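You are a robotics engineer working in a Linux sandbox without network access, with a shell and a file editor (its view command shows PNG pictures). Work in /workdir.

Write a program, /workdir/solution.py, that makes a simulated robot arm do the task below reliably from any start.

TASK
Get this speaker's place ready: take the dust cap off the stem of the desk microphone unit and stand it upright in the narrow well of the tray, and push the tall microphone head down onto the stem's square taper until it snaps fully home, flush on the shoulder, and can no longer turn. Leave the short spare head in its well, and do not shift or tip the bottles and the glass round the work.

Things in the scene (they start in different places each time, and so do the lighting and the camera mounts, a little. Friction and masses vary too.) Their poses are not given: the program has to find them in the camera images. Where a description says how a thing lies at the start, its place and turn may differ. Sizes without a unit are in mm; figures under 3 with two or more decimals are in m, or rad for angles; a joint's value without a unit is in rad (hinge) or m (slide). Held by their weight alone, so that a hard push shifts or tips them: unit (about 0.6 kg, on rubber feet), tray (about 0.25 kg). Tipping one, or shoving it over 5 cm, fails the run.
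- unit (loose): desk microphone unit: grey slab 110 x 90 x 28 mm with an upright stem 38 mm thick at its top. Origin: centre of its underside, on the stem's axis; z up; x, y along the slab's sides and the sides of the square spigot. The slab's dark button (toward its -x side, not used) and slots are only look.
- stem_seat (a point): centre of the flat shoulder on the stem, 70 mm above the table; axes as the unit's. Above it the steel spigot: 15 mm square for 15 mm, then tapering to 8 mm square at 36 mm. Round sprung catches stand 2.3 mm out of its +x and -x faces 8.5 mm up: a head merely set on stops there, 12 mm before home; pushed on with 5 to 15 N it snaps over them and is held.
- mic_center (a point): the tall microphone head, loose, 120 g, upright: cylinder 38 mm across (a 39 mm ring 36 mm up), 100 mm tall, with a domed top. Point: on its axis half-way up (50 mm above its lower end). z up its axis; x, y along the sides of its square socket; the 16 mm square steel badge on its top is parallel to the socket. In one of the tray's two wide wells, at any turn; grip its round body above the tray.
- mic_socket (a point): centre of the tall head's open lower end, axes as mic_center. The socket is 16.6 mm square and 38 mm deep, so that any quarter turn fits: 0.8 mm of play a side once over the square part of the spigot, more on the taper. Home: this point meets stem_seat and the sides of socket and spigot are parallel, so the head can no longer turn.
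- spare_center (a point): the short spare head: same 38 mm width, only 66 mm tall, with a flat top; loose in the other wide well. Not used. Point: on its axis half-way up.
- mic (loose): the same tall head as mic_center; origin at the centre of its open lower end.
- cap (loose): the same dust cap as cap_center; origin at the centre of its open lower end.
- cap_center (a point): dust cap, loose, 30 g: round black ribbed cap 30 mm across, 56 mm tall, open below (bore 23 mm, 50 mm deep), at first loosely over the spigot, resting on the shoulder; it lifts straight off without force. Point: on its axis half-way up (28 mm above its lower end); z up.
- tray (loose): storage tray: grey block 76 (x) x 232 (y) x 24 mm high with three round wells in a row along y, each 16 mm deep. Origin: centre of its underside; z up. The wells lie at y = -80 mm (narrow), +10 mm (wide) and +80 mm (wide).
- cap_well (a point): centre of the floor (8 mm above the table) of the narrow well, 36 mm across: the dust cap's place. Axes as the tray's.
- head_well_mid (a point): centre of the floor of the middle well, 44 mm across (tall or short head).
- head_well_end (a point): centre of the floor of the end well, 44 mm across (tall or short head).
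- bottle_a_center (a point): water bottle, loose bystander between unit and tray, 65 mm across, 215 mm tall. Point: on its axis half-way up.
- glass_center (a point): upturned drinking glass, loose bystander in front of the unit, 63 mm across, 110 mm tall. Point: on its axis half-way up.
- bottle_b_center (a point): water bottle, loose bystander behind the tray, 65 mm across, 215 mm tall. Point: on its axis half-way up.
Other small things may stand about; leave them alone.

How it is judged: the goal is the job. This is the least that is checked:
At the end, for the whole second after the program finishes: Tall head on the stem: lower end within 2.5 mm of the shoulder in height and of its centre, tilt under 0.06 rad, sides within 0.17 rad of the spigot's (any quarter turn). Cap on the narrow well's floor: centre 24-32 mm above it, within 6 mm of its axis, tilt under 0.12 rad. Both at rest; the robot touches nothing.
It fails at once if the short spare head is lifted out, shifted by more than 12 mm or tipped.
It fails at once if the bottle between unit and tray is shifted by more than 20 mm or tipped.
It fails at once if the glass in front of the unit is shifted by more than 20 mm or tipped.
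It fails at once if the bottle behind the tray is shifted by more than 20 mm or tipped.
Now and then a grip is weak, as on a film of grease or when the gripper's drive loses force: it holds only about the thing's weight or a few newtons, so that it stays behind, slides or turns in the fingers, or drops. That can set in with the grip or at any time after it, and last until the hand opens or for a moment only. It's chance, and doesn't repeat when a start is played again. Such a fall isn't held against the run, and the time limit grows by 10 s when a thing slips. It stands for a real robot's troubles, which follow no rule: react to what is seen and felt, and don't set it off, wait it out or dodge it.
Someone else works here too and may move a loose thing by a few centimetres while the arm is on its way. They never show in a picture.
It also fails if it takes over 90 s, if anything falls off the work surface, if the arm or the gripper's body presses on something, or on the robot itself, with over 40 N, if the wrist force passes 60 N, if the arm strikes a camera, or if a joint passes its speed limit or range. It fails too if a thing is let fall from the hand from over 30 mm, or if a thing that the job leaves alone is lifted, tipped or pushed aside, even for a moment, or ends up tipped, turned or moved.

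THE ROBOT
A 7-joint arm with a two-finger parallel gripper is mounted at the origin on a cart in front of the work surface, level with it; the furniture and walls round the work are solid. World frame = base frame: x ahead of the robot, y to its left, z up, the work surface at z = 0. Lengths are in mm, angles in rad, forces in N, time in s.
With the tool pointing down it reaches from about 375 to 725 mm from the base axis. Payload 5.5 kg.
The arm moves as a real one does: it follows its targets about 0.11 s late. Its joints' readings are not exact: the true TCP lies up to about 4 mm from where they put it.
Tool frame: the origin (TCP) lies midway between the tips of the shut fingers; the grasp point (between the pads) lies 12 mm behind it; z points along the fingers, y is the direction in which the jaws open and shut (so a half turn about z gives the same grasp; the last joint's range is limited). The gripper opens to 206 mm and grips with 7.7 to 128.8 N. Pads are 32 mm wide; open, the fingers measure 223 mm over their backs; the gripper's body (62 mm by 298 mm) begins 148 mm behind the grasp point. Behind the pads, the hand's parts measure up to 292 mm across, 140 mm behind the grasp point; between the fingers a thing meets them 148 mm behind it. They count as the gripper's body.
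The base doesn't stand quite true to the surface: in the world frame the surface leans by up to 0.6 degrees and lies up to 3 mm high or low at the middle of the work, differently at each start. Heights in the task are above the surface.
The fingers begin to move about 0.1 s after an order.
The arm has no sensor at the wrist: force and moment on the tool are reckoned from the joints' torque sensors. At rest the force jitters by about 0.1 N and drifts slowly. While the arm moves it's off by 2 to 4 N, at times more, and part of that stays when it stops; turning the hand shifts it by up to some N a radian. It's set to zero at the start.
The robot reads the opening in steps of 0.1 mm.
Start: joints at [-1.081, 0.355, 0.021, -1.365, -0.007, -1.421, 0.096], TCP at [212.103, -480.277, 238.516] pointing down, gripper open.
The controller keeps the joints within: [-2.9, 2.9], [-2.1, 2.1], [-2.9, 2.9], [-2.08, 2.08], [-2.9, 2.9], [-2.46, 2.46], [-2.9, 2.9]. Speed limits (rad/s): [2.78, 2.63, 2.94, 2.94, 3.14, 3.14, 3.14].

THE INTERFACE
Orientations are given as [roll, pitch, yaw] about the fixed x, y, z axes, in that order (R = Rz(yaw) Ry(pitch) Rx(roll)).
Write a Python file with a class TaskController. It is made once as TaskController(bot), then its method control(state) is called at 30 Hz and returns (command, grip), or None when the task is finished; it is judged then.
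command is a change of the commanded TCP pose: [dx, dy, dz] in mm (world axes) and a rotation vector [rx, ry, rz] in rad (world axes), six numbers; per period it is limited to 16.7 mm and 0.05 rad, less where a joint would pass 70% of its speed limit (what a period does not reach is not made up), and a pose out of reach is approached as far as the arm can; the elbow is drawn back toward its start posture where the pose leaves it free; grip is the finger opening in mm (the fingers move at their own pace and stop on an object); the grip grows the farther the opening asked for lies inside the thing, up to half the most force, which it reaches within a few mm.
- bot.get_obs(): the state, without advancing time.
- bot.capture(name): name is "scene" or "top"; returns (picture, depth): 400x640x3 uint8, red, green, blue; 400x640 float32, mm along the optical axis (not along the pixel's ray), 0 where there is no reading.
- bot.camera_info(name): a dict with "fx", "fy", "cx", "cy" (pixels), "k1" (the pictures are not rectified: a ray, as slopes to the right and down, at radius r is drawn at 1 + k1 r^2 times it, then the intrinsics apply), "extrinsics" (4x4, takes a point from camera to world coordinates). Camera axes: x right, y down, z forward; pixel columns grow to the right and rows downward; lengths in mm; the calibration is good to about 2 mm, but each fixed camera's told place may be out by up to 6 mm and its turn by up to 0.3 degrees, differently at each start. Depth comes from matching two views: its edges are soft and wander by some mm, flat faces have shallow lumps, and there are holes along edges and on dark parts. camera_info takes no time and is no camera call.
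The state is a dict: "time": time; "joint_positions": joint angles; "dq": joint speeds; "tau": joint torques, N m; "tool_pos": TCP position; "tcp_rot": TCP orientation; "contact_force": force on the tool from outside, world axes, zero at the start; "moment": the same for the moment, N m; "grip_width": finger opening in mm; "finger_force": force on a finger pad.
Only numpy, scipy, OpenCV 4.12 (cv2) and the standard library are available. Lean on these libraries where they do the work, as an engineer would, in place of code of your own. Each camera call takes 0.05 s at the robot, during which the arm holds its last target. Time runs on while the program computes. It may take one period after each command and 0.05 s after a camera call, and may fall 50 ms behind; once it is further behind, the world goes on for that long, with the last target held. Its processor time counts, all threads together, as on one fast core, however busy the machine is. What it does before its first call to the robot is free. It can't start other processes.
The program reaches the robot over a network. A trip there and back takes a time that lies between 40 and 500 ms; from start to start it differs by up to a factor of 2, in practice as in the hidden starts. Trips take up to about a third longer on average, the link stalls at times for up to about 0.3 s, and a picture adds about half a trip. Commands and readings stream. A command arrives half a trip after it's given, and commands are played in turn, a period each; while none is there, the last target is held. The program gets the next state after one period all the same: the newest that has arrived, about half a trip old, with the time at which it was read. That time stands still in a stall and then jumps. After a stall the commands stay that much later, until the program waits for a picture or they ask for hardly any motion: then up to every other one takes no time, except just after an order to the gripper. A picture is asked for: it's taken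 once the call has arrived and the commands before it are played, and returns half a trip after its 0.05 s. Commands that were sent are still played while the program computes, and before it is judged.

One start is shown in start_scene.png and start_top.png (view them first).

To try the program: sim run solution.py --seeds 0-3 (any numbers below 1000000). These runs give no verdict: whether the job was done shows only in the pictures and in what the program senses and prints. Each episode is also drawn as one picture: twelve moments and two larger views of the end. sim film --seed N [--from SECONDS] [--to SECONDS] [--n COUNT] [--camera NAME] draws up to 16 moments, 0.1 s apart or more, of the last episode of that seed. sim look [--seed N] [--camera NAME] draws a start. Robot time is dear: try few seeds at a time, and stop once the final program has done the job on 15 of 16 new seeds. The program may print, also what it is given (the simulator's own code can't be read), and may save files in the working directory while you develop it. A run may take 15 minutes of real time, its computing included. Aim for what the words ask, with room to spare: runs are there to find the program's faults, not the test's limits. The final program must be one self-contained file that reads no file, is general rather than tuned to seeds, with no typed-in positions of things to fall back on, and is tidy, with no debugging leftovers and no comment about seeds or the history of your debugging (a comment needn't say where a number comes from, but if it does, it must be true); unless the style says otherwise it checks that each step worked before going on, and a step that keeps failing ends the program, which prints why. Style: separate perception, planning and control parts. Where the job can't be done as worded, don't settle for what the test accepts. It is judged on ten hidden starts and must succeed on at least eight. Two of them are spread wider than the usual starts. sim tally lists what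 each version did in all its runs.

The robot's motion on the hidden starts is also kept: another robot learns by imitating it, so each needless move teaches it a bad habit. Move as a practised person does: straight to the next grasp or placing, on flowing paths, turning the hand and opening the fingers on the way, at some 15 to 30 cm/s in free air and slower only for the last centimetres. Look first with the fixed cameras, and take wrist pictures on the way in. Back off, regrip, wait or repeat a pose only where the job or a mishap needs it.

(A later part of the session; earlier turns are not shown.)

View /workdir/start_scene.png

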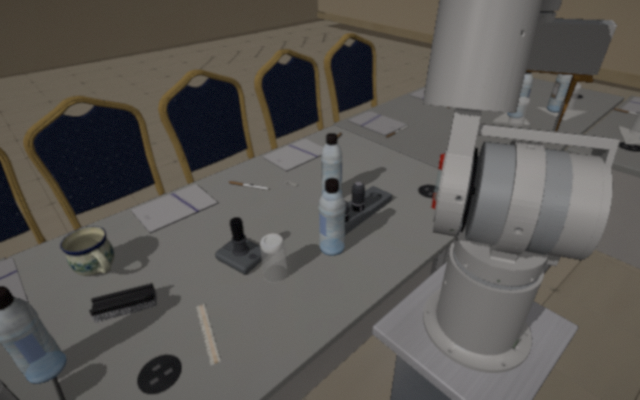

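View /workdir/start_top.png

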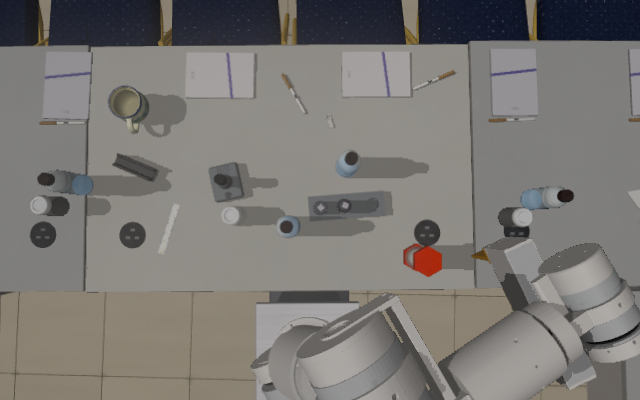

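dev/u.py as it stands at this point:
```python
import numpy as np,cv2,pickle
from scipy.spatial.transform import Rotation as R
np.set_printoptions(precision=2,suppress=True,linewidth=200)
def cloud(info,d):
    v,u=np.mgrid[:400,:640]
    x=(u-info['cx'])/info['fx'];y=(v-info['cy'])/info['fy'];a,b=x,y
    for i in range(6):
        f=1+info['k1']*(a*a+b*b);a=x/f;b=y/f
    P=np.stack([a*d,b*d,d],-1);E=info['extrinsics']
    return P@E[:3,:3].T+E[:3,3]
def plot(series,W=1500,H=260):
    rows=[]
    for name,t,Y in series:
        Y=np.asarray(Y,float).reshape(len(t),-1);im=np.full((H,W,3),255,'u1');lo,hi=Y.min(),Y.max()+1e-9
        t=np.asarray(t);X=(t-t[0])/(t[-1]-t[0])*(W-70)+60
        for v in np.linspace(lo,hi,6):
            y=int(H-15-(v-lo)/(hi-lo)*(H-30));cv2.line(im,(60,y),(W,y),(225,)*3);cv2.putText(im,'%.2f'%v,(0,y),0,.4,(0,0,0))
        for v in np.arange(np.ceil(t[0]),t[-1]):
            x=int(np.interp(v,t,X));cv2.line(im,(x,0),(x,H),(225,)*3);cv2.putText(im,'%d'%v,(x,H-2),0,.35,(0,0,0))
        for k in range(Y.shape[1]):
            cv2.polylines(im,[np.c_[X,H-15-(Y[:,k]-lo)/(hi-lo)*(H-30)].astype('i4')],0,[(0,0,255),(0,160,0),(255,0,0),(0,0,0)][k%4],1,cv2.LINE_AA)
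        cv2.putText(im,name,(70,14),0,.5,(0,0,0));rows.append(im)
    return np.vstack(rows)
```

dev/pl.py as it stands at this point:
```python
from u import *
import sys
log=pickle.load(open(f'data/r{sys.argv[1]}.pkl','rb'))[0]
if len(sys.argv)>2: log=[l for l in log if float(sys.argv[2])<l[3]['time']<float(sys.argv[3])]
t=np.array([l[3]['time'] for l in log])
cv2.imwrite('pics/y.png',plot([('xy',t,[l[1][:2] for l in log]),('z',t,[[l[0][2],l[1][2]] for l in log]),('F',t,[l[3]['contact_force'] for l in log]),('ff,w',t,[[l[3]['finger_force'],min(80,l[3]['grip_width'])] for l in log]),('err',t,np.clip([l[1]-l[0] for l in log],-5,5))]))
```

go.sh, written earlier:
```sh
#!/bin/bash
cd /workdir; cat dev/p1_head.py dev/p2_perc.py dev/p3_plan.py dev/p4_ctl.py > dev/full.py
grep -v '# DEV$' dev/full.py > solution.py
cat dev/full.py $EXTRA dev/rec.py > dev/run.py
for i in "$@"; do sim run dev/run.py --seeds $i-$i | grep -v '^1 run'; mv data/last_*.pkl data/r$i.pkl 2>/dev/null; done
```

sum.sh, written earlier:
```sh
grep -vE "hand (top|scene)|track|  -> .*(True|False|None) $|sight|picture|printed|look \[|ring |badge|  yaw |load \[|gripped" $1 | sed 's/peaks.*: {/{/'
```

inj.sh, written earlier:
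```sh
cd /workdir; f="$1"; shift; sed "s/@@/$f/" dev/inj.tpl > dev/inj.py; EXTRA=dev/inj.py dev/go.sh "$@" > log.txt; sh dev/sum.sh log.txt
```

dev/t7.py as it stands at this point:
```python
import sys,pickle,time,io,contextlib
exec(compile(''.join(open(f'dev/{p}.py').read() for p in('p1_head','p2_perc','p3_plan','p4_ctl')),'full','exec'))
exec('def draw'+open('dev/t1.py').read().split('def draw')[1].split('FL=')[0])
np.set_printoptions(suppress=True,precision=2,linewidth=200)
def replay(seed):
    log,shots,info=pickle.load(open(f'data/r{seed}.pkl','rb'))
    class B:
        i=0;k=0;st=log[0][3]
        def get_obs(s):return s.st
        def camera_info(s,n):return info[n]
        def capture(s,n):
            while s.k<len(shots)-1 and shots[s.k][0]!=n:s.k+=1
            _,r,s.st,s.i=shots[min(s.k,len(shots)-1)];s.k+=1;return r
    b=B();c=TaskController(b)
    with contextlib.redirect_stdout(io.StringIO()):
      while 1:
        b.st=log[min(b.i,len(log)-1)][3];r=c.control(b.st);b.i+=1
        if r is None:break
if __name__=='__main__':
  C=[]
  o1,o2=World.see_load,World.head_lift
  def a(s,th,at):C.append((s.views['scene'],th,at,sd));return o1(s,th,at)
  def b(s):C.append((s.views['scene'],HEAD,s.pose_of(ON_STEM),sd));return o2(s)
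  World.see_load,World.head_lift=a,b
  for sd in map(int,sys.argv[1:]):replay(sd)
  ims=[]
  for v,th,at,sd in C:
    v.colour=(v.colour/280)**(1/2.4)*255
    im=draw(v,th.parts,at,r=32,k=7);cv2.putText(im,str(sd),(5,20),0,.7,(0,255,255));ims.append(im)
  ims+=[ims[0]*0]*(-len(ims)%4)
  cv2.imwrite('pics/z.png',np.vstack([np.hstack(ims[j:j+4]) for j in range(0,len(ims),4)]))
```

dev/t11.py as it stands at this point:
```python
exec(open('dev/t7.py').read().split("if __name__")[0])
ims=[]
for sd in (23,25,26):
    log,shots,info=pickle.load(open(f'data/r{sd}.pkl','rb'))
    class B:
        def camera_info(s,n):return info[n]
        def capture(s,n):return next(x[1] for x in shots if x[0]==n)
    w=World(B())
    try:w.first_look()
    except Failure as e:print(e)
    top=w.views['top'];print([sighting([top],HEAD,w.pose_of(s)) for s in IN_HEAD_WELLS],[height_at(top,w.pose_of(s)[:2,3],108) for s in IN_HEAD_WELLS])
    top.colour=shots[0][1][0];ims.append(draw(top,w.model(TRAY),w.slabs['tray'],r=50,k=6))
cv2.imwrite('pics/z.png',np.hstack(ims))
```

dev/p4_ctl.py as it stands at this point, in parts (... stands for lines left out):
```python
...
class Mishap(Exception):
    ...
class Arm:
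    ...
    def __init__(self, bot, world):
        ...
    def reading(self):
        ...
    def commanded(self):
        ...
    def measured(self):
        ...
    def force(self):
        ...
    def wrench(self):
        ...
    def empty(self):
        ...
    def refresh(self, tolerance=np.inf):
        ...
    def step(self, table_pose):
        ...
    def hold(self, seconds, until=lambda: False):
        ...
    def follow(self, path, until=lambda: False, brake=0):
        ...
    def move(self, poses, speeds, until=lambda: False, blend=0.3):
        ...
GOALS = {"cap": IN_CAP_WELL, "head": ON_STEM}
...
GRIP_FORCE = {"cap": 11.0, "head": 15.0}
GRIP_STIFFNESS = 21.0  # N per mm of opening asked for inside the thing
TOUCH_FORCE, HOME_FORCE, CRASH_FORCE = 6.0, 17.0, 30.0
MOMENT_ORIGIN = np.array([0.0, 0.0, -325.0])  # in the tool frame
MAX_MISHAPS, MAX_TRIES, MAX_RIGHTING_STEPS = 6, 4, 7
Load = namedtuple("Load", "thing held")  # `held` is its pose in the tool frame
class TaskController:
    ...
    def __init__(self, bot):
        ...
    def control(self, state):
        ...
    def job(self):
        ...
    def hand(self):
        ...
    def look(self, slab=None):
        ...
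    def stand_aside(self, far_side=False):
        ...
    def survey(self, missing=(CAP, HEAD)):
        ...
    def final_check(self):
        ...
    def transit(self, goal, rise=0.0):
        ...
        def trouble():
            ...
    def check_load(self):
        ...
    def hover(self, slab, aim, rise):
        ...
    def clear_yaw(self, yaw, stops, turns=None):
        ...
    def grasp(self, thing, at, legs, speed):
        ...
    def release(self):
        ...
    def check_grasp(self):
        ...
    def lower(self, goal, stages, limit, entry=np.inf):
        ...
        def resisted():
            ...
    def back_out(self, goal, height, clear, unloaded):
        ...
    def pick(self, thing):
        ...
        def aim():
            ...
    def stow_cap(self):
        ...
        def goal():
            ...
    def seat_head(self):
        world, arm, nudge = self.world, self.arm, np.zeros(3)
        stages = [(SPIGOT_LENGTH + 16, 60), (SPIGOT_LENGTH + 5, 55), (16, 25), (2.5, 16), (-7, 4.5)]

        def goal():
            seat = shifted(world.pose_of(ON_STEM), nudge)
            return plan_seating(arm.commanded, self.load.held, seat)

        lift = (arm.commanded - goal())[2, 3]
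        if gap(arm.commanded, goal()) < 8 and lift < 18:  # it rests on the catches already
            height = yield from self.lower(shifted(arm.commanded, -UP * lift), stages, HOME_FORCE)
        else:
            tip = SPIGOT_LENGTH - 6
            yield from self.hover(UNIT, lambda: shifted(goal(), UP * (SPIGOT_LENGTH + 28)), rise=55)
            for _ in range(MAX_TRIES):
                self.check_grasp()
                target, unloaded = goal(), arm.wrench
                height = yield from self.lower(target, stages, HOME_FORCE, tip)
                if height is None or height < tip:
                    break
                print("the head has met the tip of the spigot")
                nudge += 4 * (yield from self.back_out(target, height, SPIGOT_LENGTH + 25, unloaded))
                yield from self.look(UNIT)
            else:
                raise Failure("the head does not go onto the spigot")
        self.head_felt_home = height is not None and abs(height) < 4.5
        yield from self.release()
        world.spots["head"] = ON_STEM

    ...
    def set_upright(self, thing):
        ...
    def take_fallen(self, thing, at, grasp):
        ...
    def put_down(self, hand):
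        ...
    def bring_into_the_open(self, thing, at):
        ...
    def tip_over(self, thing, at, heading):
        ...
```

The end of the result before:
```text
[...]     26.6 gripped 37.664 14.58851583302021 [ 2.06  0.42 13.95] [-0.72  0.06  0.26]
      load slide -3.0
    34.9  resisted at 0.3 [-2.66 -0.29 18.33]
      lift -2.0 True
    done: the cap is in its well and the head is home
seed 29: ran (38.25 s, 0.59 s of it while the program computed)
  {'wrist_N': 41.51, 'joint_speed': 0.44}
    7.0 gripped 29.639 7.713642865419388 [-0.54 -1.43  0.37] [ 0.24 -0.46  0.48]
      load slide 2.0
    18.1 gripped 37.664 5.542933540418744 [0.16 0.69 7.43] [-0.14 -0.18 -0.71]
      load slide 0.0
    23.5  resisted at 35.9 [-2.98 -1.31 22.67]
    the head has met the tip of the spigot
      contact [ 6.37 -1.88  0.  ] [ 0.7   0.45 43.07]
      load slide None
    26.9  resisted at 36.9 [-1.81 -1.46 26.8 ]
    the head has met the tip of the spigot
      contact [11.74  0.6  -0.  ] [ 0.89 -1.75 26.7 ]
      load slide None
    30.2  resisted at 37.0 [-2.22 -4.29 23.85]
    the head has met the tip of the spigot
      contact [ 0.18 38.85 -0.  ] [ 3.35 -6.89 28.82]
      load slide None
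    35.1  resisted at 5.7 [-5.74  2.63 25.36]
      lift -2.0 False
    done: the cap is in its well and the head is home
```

```bash
cd /workdir; sed -i 's/stages = \[(SPIGOT_LENGTH + 16, 60), (SPIGOT_LENGTH + 5, 55), (16, 25), (2.5, 16), (-7, 4.5)\]/stages = [(SPIGOT_LENGTH + 16, 70), (SPIGOT_LENGTH + 3, 60), (SPIGOT_LENGTH - 6, 18),\n                  (16, 32), (2.5, 18), (-7, 4.5)]/' dev/p4_ctl.py
cat >> dev/inj.tpl <<'E'
    n = 0
    def hover(s, slab, aim, rise):
        s.n += 1; f = FAULTS.get(s.n)
        if f:
            s.world.slabs[slab.name] = changed(s.world.slabs[slab.name], np.array([f[0], f[1], 0, 0, 0, f[2]])); s.world.earlier_scene[slab.name] = None
        return _T.hover(s, slab, aim, rise)
E
bash dev/inj.sh "{1:(25,-20,.15),2:(-20,25,-.1),3:(15,30,.1),4:(-25,20,-.2)}" 30 31;  bash dev/inj.sh "{'head':('open',0.85,1.15,2)}" 32 33
cat > dev/t14.py <<'E'
exec(open('dev/t7.py').read().split("if __name__")[0])
from u import plot
o=World.head_lift;ims=[];S=[]
def h(s):
    im=cv2.applyColorMap(np.clip(s.map.height,0,255).astype('u1'),cv2.COLORMAP_TURBO);log=pickle.load(open(f'data/r{sd}.pkl','rb'))[0]
    P=np.array([l[0] for l in log]);im=cv2.resize(im,None,fx=2,fy=2,interpolation=0);cv2.polylines(im,[((P[:,1::-1]-s.map.ORIGIN[::-1])/2).astype('i4')],0,(255,255,255));ims.append(im[60:460,100:700][::-1,::-1])
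    t=np.arange(len(P))/30;S.append((str(sd),t,np.c_[P[:,2],np.r_[0,np.linalg.norm(np.diff(P,axis=0),axis=1)*30].clip(0,350)]));return o(s)
World.head_lift=h
for sd in map(int,sys.argv[1:]):replay(sd)
cv2.imwrite('pics/z.png',np.vstack([np.vstack([np.hstack(ims[j:j+3]) for j in range(0,len(ims),3)]),plot(S,W=1800,H=190)]))
E
dev/go.sh 34 35 36 37 38 39 > log3.txt; sh dev/sum.sh log3.txt | grep -v -E "gripped|load slide"; python3 dev/t14.py 34 35 36 37 38 39
```

View /workdir/pics/z.png

```text
seed 30: ran (33.12 s, 0.38 s of it while the program computed)
  {'wrist_N': 30.01, 'joint_speed': 0.29}
        -> [-24.78  19.7 ] -8.6 [0.87 0.92] False MOVED
      follow [-21.46  21.36   2.04] -0.0025115321792080203
    7.8 gripped 29.853 3.0076757445931435 [-0.12  1.79 -1.13] [-0.66 -1.05  0.07]
        -> [ 19.6  -24.83] 5.5 [0.85 1.03] False MOVED
      follow [ 24.73 -26.73  -1.04] -0.0006649095045387077
      load slide None
        -> [-15.5  -29.67] -5.7 [1.15 1.31] None MOVED
      follow [-14.56 -29.88  -0.  ] -0.7853981633974485
    21.5 gripped 37.771 11.944593990827315 [-1.03 -0.52  0.04] [ 0.16 -0.72  0.47]
        -> [ 24.88 -20.12] 10.9 [0.84 1.02] False MOVED
      follow [ 26.7  -21.29   0.04] 0.18790823427431397
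      load slide None
    30.1  resisted at 0.8 [-1.69  0.13 18.63]
      lift 0.0 True
    done: the cap is in its well and the head is home
seed 31: ran (29.53 s, 0.42 s of it while the program computed)
  {'wrist_N': 32.92, 'joint_speed': 0.24}
        -> [-24.93  19.31] -9.6 [0.92 0.88] False MOVED
      follow [-33.7   17.06  -3.69] 0.0004400449608585877
    6.1 gripped 29.746 6.693342776270583 [0.52 0.2  7.95] [-1.05  0.22 -0.16]
        -> [ 19.92 -24.77] 6.2 [1.08 1.06] False MOVED
      follow [ 27.05 -28.43  -0.39] -0.0012415063082191757
      load slide None
        -> [-15.38 -29.98] -6.4 [1.15 1.13] None MOVED
      follow [ -6.68 -31.69   0.  ] 2.220446049250313e-16
    18.7 gripped 37.664 10.625229477882385 [1.67 0.44 7.34] [-1.59 -1.07 -0.34]
        -> [ 24.87 -19.25] 10.9 [1.46 1.34] False MOVED
      follow [ 26.14 -18.94   0.06] 0.18798806307943094
      load slide None
    26.6  resisted at 2.0 [-1.14  5.14 17.72]
      lift 0.0 True
    done: the cap is in its well and the head is home
seed 32: ran (28.39 s, 0.44 s of it while the program computed)
  {'wrist_N': 4.99, 'joint_speed': 0.37}
    5.9 gripped 29.746 8.13327641972137 [ 0.06 -0.98 -0.79] [-1.05 -0.14 -0.17]
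      load slide 4.0
    17.2 gripped 37.449999999999996 6.278703175485134 [ 1.79 -0.23  8.65] [-0.41 -0.77 -1.61]
    19.0 s: the head has slipped out of the fingers
    giving up: the head is not to be found
seed 33: ran (76.46 s, 1.32 s of it while the program computed)
  {'wrist_N': 32.39, 'joint_speed': 0.32}
    6.1 gripped 29.639 6.962785728383096 [-0.79  1.36 -1.26] [-1.09 -0.05 -0.19]
      load slide 1.0
    16.5 gripped 37.771 12.03273743391037 [-0.98 -0.02  1.26] [-1.58 -1.27 -0.44]
    18.4 s: the head has slipped out of the fingers
      blob [594. 369.] [19. 35.] 43 24.0 31.148895 82.19712
      blob [453. 293.] [95. 34.] 39 0.0 27.241907 82.19712
      loose head 3.857260513305664 [454.11 295.49  18.76] [-0.59 -0.81  0.  ]
      fetch [454.11 295.49   5.76] [442.38 302.65   6.  ]
    27.8 gripped 37.664 10.906140539082116 [-0.61 -0.38  0.54] [-1.63 -1.71 -0.32]
      fetch [454.98 284.22  14.71] [434.99 203.91  14.4 ]
    38.8 gripped 37.129000000000005 0.08893657403575617 [ 0.11  0.89 -0.3 ] [-0.65  0.48 -0.16]
    39.1 s: the head has slipped out of the fingers
      blob [594. 365.] [20. 35.] 42 24.0 31.653502 79.95607
      blob [441. 304.] [36. 99.] 37 0.0 24.66434 79.95607
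      loose head 1.3779487609863281 [441.51 303.09  18.5 ] [-0.6  0.8 -0. ]
    49.8 gripped 37.878 3.481241215481532 [-0.48  0.12  1.02] [-0.61 -2.43  0.24]
      tip [ 1.25  0.92 -0.05 -1.57 -0.64 -1.22 -0.61] 70.8180807596953
      blob [594. 367.] [17. 35.] 42 24.0 30.009499 79.95607
      blob [445. 306.] [33. 38.] 95 0.0 32.03034 79.95607
      loose head 3.642481231689453 [442.63 304.31  49.83] [-0. -0.  1.]
    65.8 gripped 37.771 8.774925470352173 [-1.25  0.63  6.84] [-0.18 -0.54 -0.68]
      load slide -2.0
    73.3  resisted at 1.3 [-1.35  0.21 17.14]
      lift 0.0 True
    done: the cap is in its well and the head is home
seed 34: ran (38.93 s, 0.38 s of it while the program computed)
  {'wrist_N': 33.49, 'joint_speed': 0.29}
    12.8  resisted at 15.7 [-3.13 -1.34  6.31]
    20.9 s: the head has slipped out of the fingers
    35.8  resisted at 1.1 [-0.98  0.39 20.68]
      lift -1.0 True
    done: the cap is in its well and the head is home
seed 35: ran (25.33 s, 0.22 s of it while the program computed)
  {'wrist_N': 28.88, 'joint_speed': 0.29}
    22.4  resisted at 0.9 [-2.99  0.92 18.66]
      lift 0.0 True
    done: the cap is in its well and the head is home
seed 36: ran (28.28 s, 0.28 s of it while the program computed)
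  {'wrist_N': 34.99, 'joint_speed': 0.34}
    25.2  resisted at 0.4 [-0.63  2.2  19.67]
      lift -1.0 True
    done: the cap is in its well and the head is home
seed 37: ran (26.07 s, 0.37 s of it while the program computed)
  {'wrist_N': 29.85, 'joint_speed': 0.28}
    23.1  resisted at 2.5 [-3.06  2.51 17.24]
      lift -1.0 True
    done: the cap is in its well and the head is home
seed 38: ran (27.5 s, 0.34 s of it while the program computed)
  {'wrist_N': 28.41, 'joint_speed': 0.37}
    24.5  resisted at 0.6 [-3.62  1.83 17.48]
      lift -1.0 True
    done: the cap is in its well and the head is home
seed 39: ran (28.42 s, 0.38 s of it while the program computed)
  {'wrist_N': 27.77, 'joint_speed': 0.3}
    25.3  resisted at 0.3 [-3.46  0.03 17.27]
      lift 2.0 True
    done: the cap is in its well and the head is home
```

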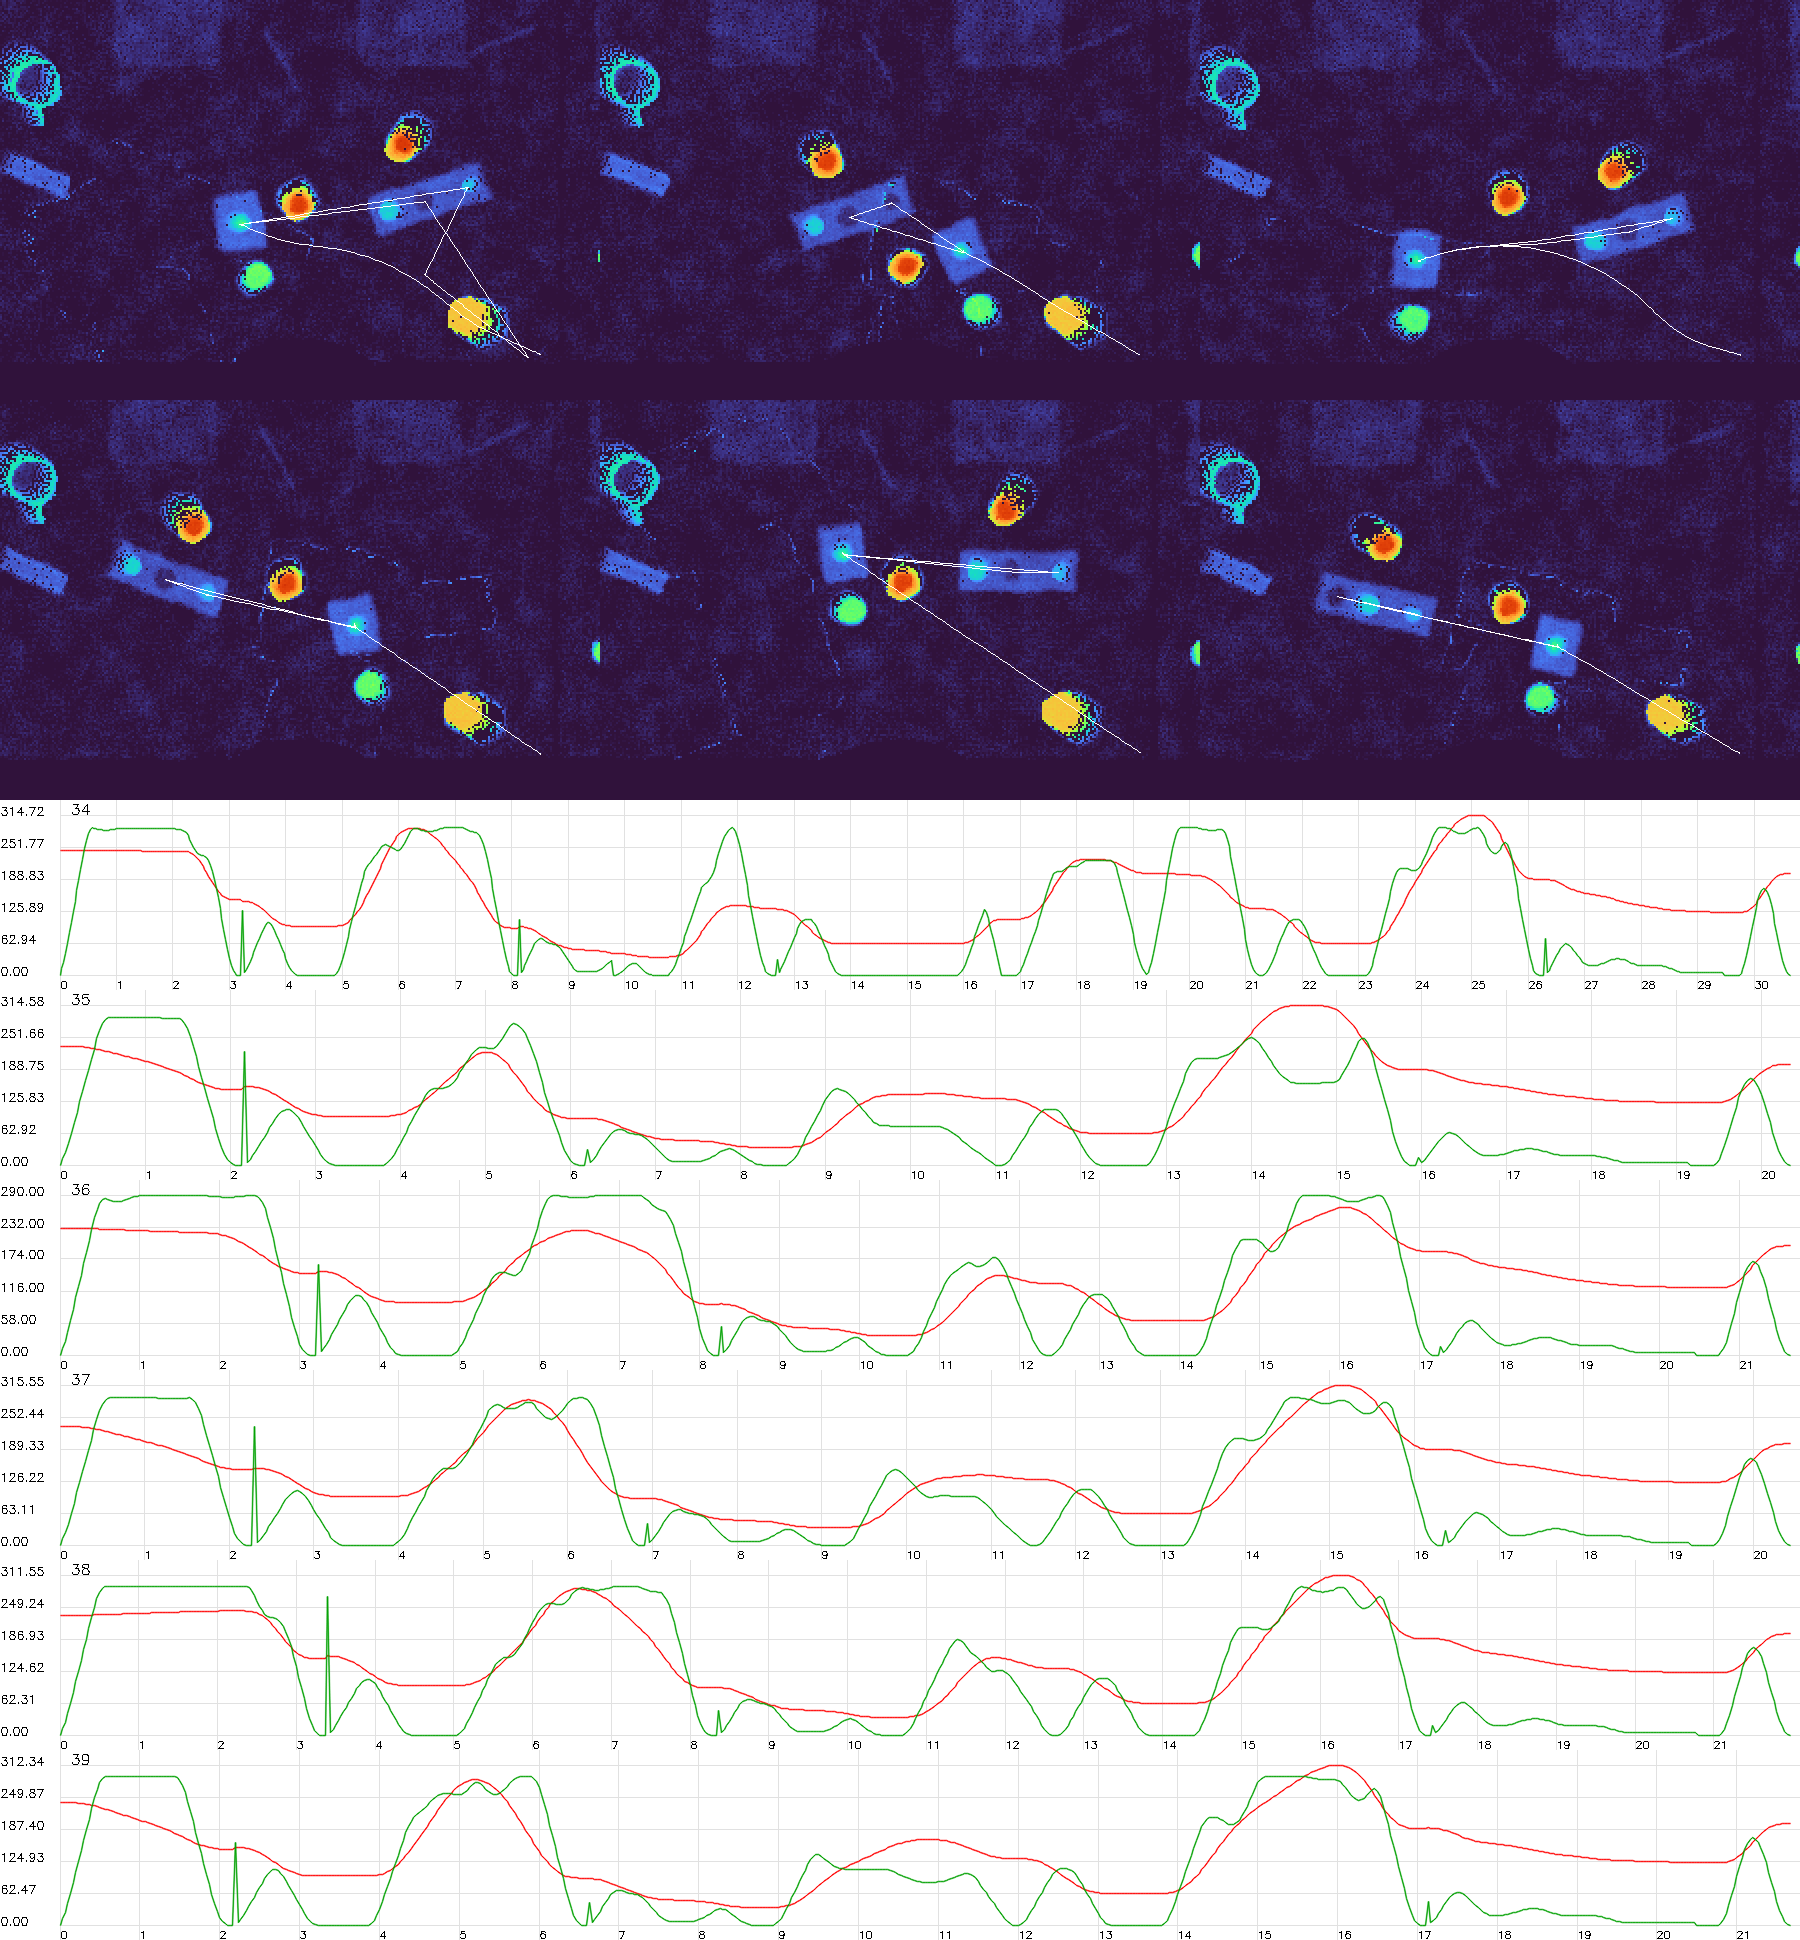

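```bash
cd /workdir; awk '/^seed 34: ran/{p=1} p{print} /drawn/{p=0}' log3.txt | grep -v "hand "; python3 dev/pl.py 34 10 24; cp $(ls -t pics/film*_32.png | head -1) pics/z.png
```

View /workdir/pics/y.png

View /workdir/pics/z.png

```text
seed 34: ran (38.93 s, 0.38 s of it while the program computed)
  peaks (forces smoothed over 0.04 s; joint_speed as a share of its limit): {'wrist_N': 33.49, 'joint_speed': 0.29}
  printed:
      badge [-0.7  9.6  8. ] -18.9 0.11
      yaw 0.02 cost 1.09 [471.   118.15  96.  ]
    4.7 look [-0.7  2.1 -1.3]
      track tray ['scene', 'top'] 0.86 0.127 [0. 4.]
        -> [-0.23  0.05] -0.0 [0.6  0.69] True 
      track unit ['scene', 'top'] 0.72 0.179 [-4.  4.]
      badge [-0.6  9.5  8. ] -19.1 0.09
      sight cap unit 1.00
    6.9 gripped 29.639 7.751314794877544 [0.83 0.14 0.34] [-0.12 -0.5   0.37]
      yaw 0.02 cost 0.72 [ 544.8  -334.64   34.37]
    10.6 look [-0.9 -0.1 -0.8]
      track tray ['scene', 'top'] 0.65 0.106 [0. 4.]
      track unit ['scene', 'top'] 0.87 0.275 [0. 0.]
        -> [-0.13 -0.17] 0.3 [0.76 0.73] True 
      badge [-139.1   55.4    8. ] -26.4 0.13
      load slide 0.0
      load [ 0.64 -0.66  0.14  0.    0.   -0.  ]
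    12.8  resisted at 15.7 [-3.13 -1.34  6.31]
      yaw 0.15 cost 0.40 [ 370.19 -249.84   62.  ]
    16.4 look [-2.2  1.5 -1.9]
      track tray ['scene', 'top'] 0.84 0.095 [0. 0.]
        -> [ 0.39 -1.1 ] -0.1 [0.64 0.73] True 
      track unit ['scene', 'top'] 0.84 0.199 [-4.  0.]
        -> [-0.03 -0.  ] -0.4 [0.78 0.74] True 
      sight cap tray 1.00
      sight head tray -1.00
    20.2 gripped 35.952 0.0 [-1.16  1.21  0.88] [ 0.52 -0.6   0.42]
    20.9 s: the head has slipped out of the fingers
      track tray ['top'] 0.86 0.159 [0. 0.]
        -> [ 0.16 -0.62] 0.0 [0.64 0.75] True 
      track unit ['top'] 0.89 0.275 [0. 0.]
        -> [0.01 0.02] -0.2 [0.77 0.74] True 
      badge [-0.6  9.8  8. ] -19.1 0.13
      yaw -0.63 cost 1.03 [ 516.28 -250.47   62.  ]
    26.6 look [-0.4  0.9 -0.8]
      track tray ['scene'] 0.61 0.097 [-4.  8.]
      sight head tray 1.00
    28.5 gripped 37.449999999999996 7.318019780796021 [ 0.51 -1.12 -1.28] [ 0.14 -0.36  0.53]
    32.1 look [-0.6  0.5 -1.4]
      track tray ['scene', 'top'] 0.85 0.129 [0. 4.]
        -> [-0.02 -0.21] 0.0 [0.62 0.72] True 
      track unit ['scene', 'top'] 0.78 0.247 [0. 4.]
      ring 0.29 -1.0
      load slide -1.0
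      load [ 0.68  0.35  0.2  -0.02 -0.01 -0.  ]
    35.8  resisted at 1.1 [-0.98  0.39 20.68]
      ring 0.22 -1.0
      lift -1.0 True
    done: the cap is in its well and the head is home
seed 34 drawn, picture: /workdir/pics/film_104_34.png
```

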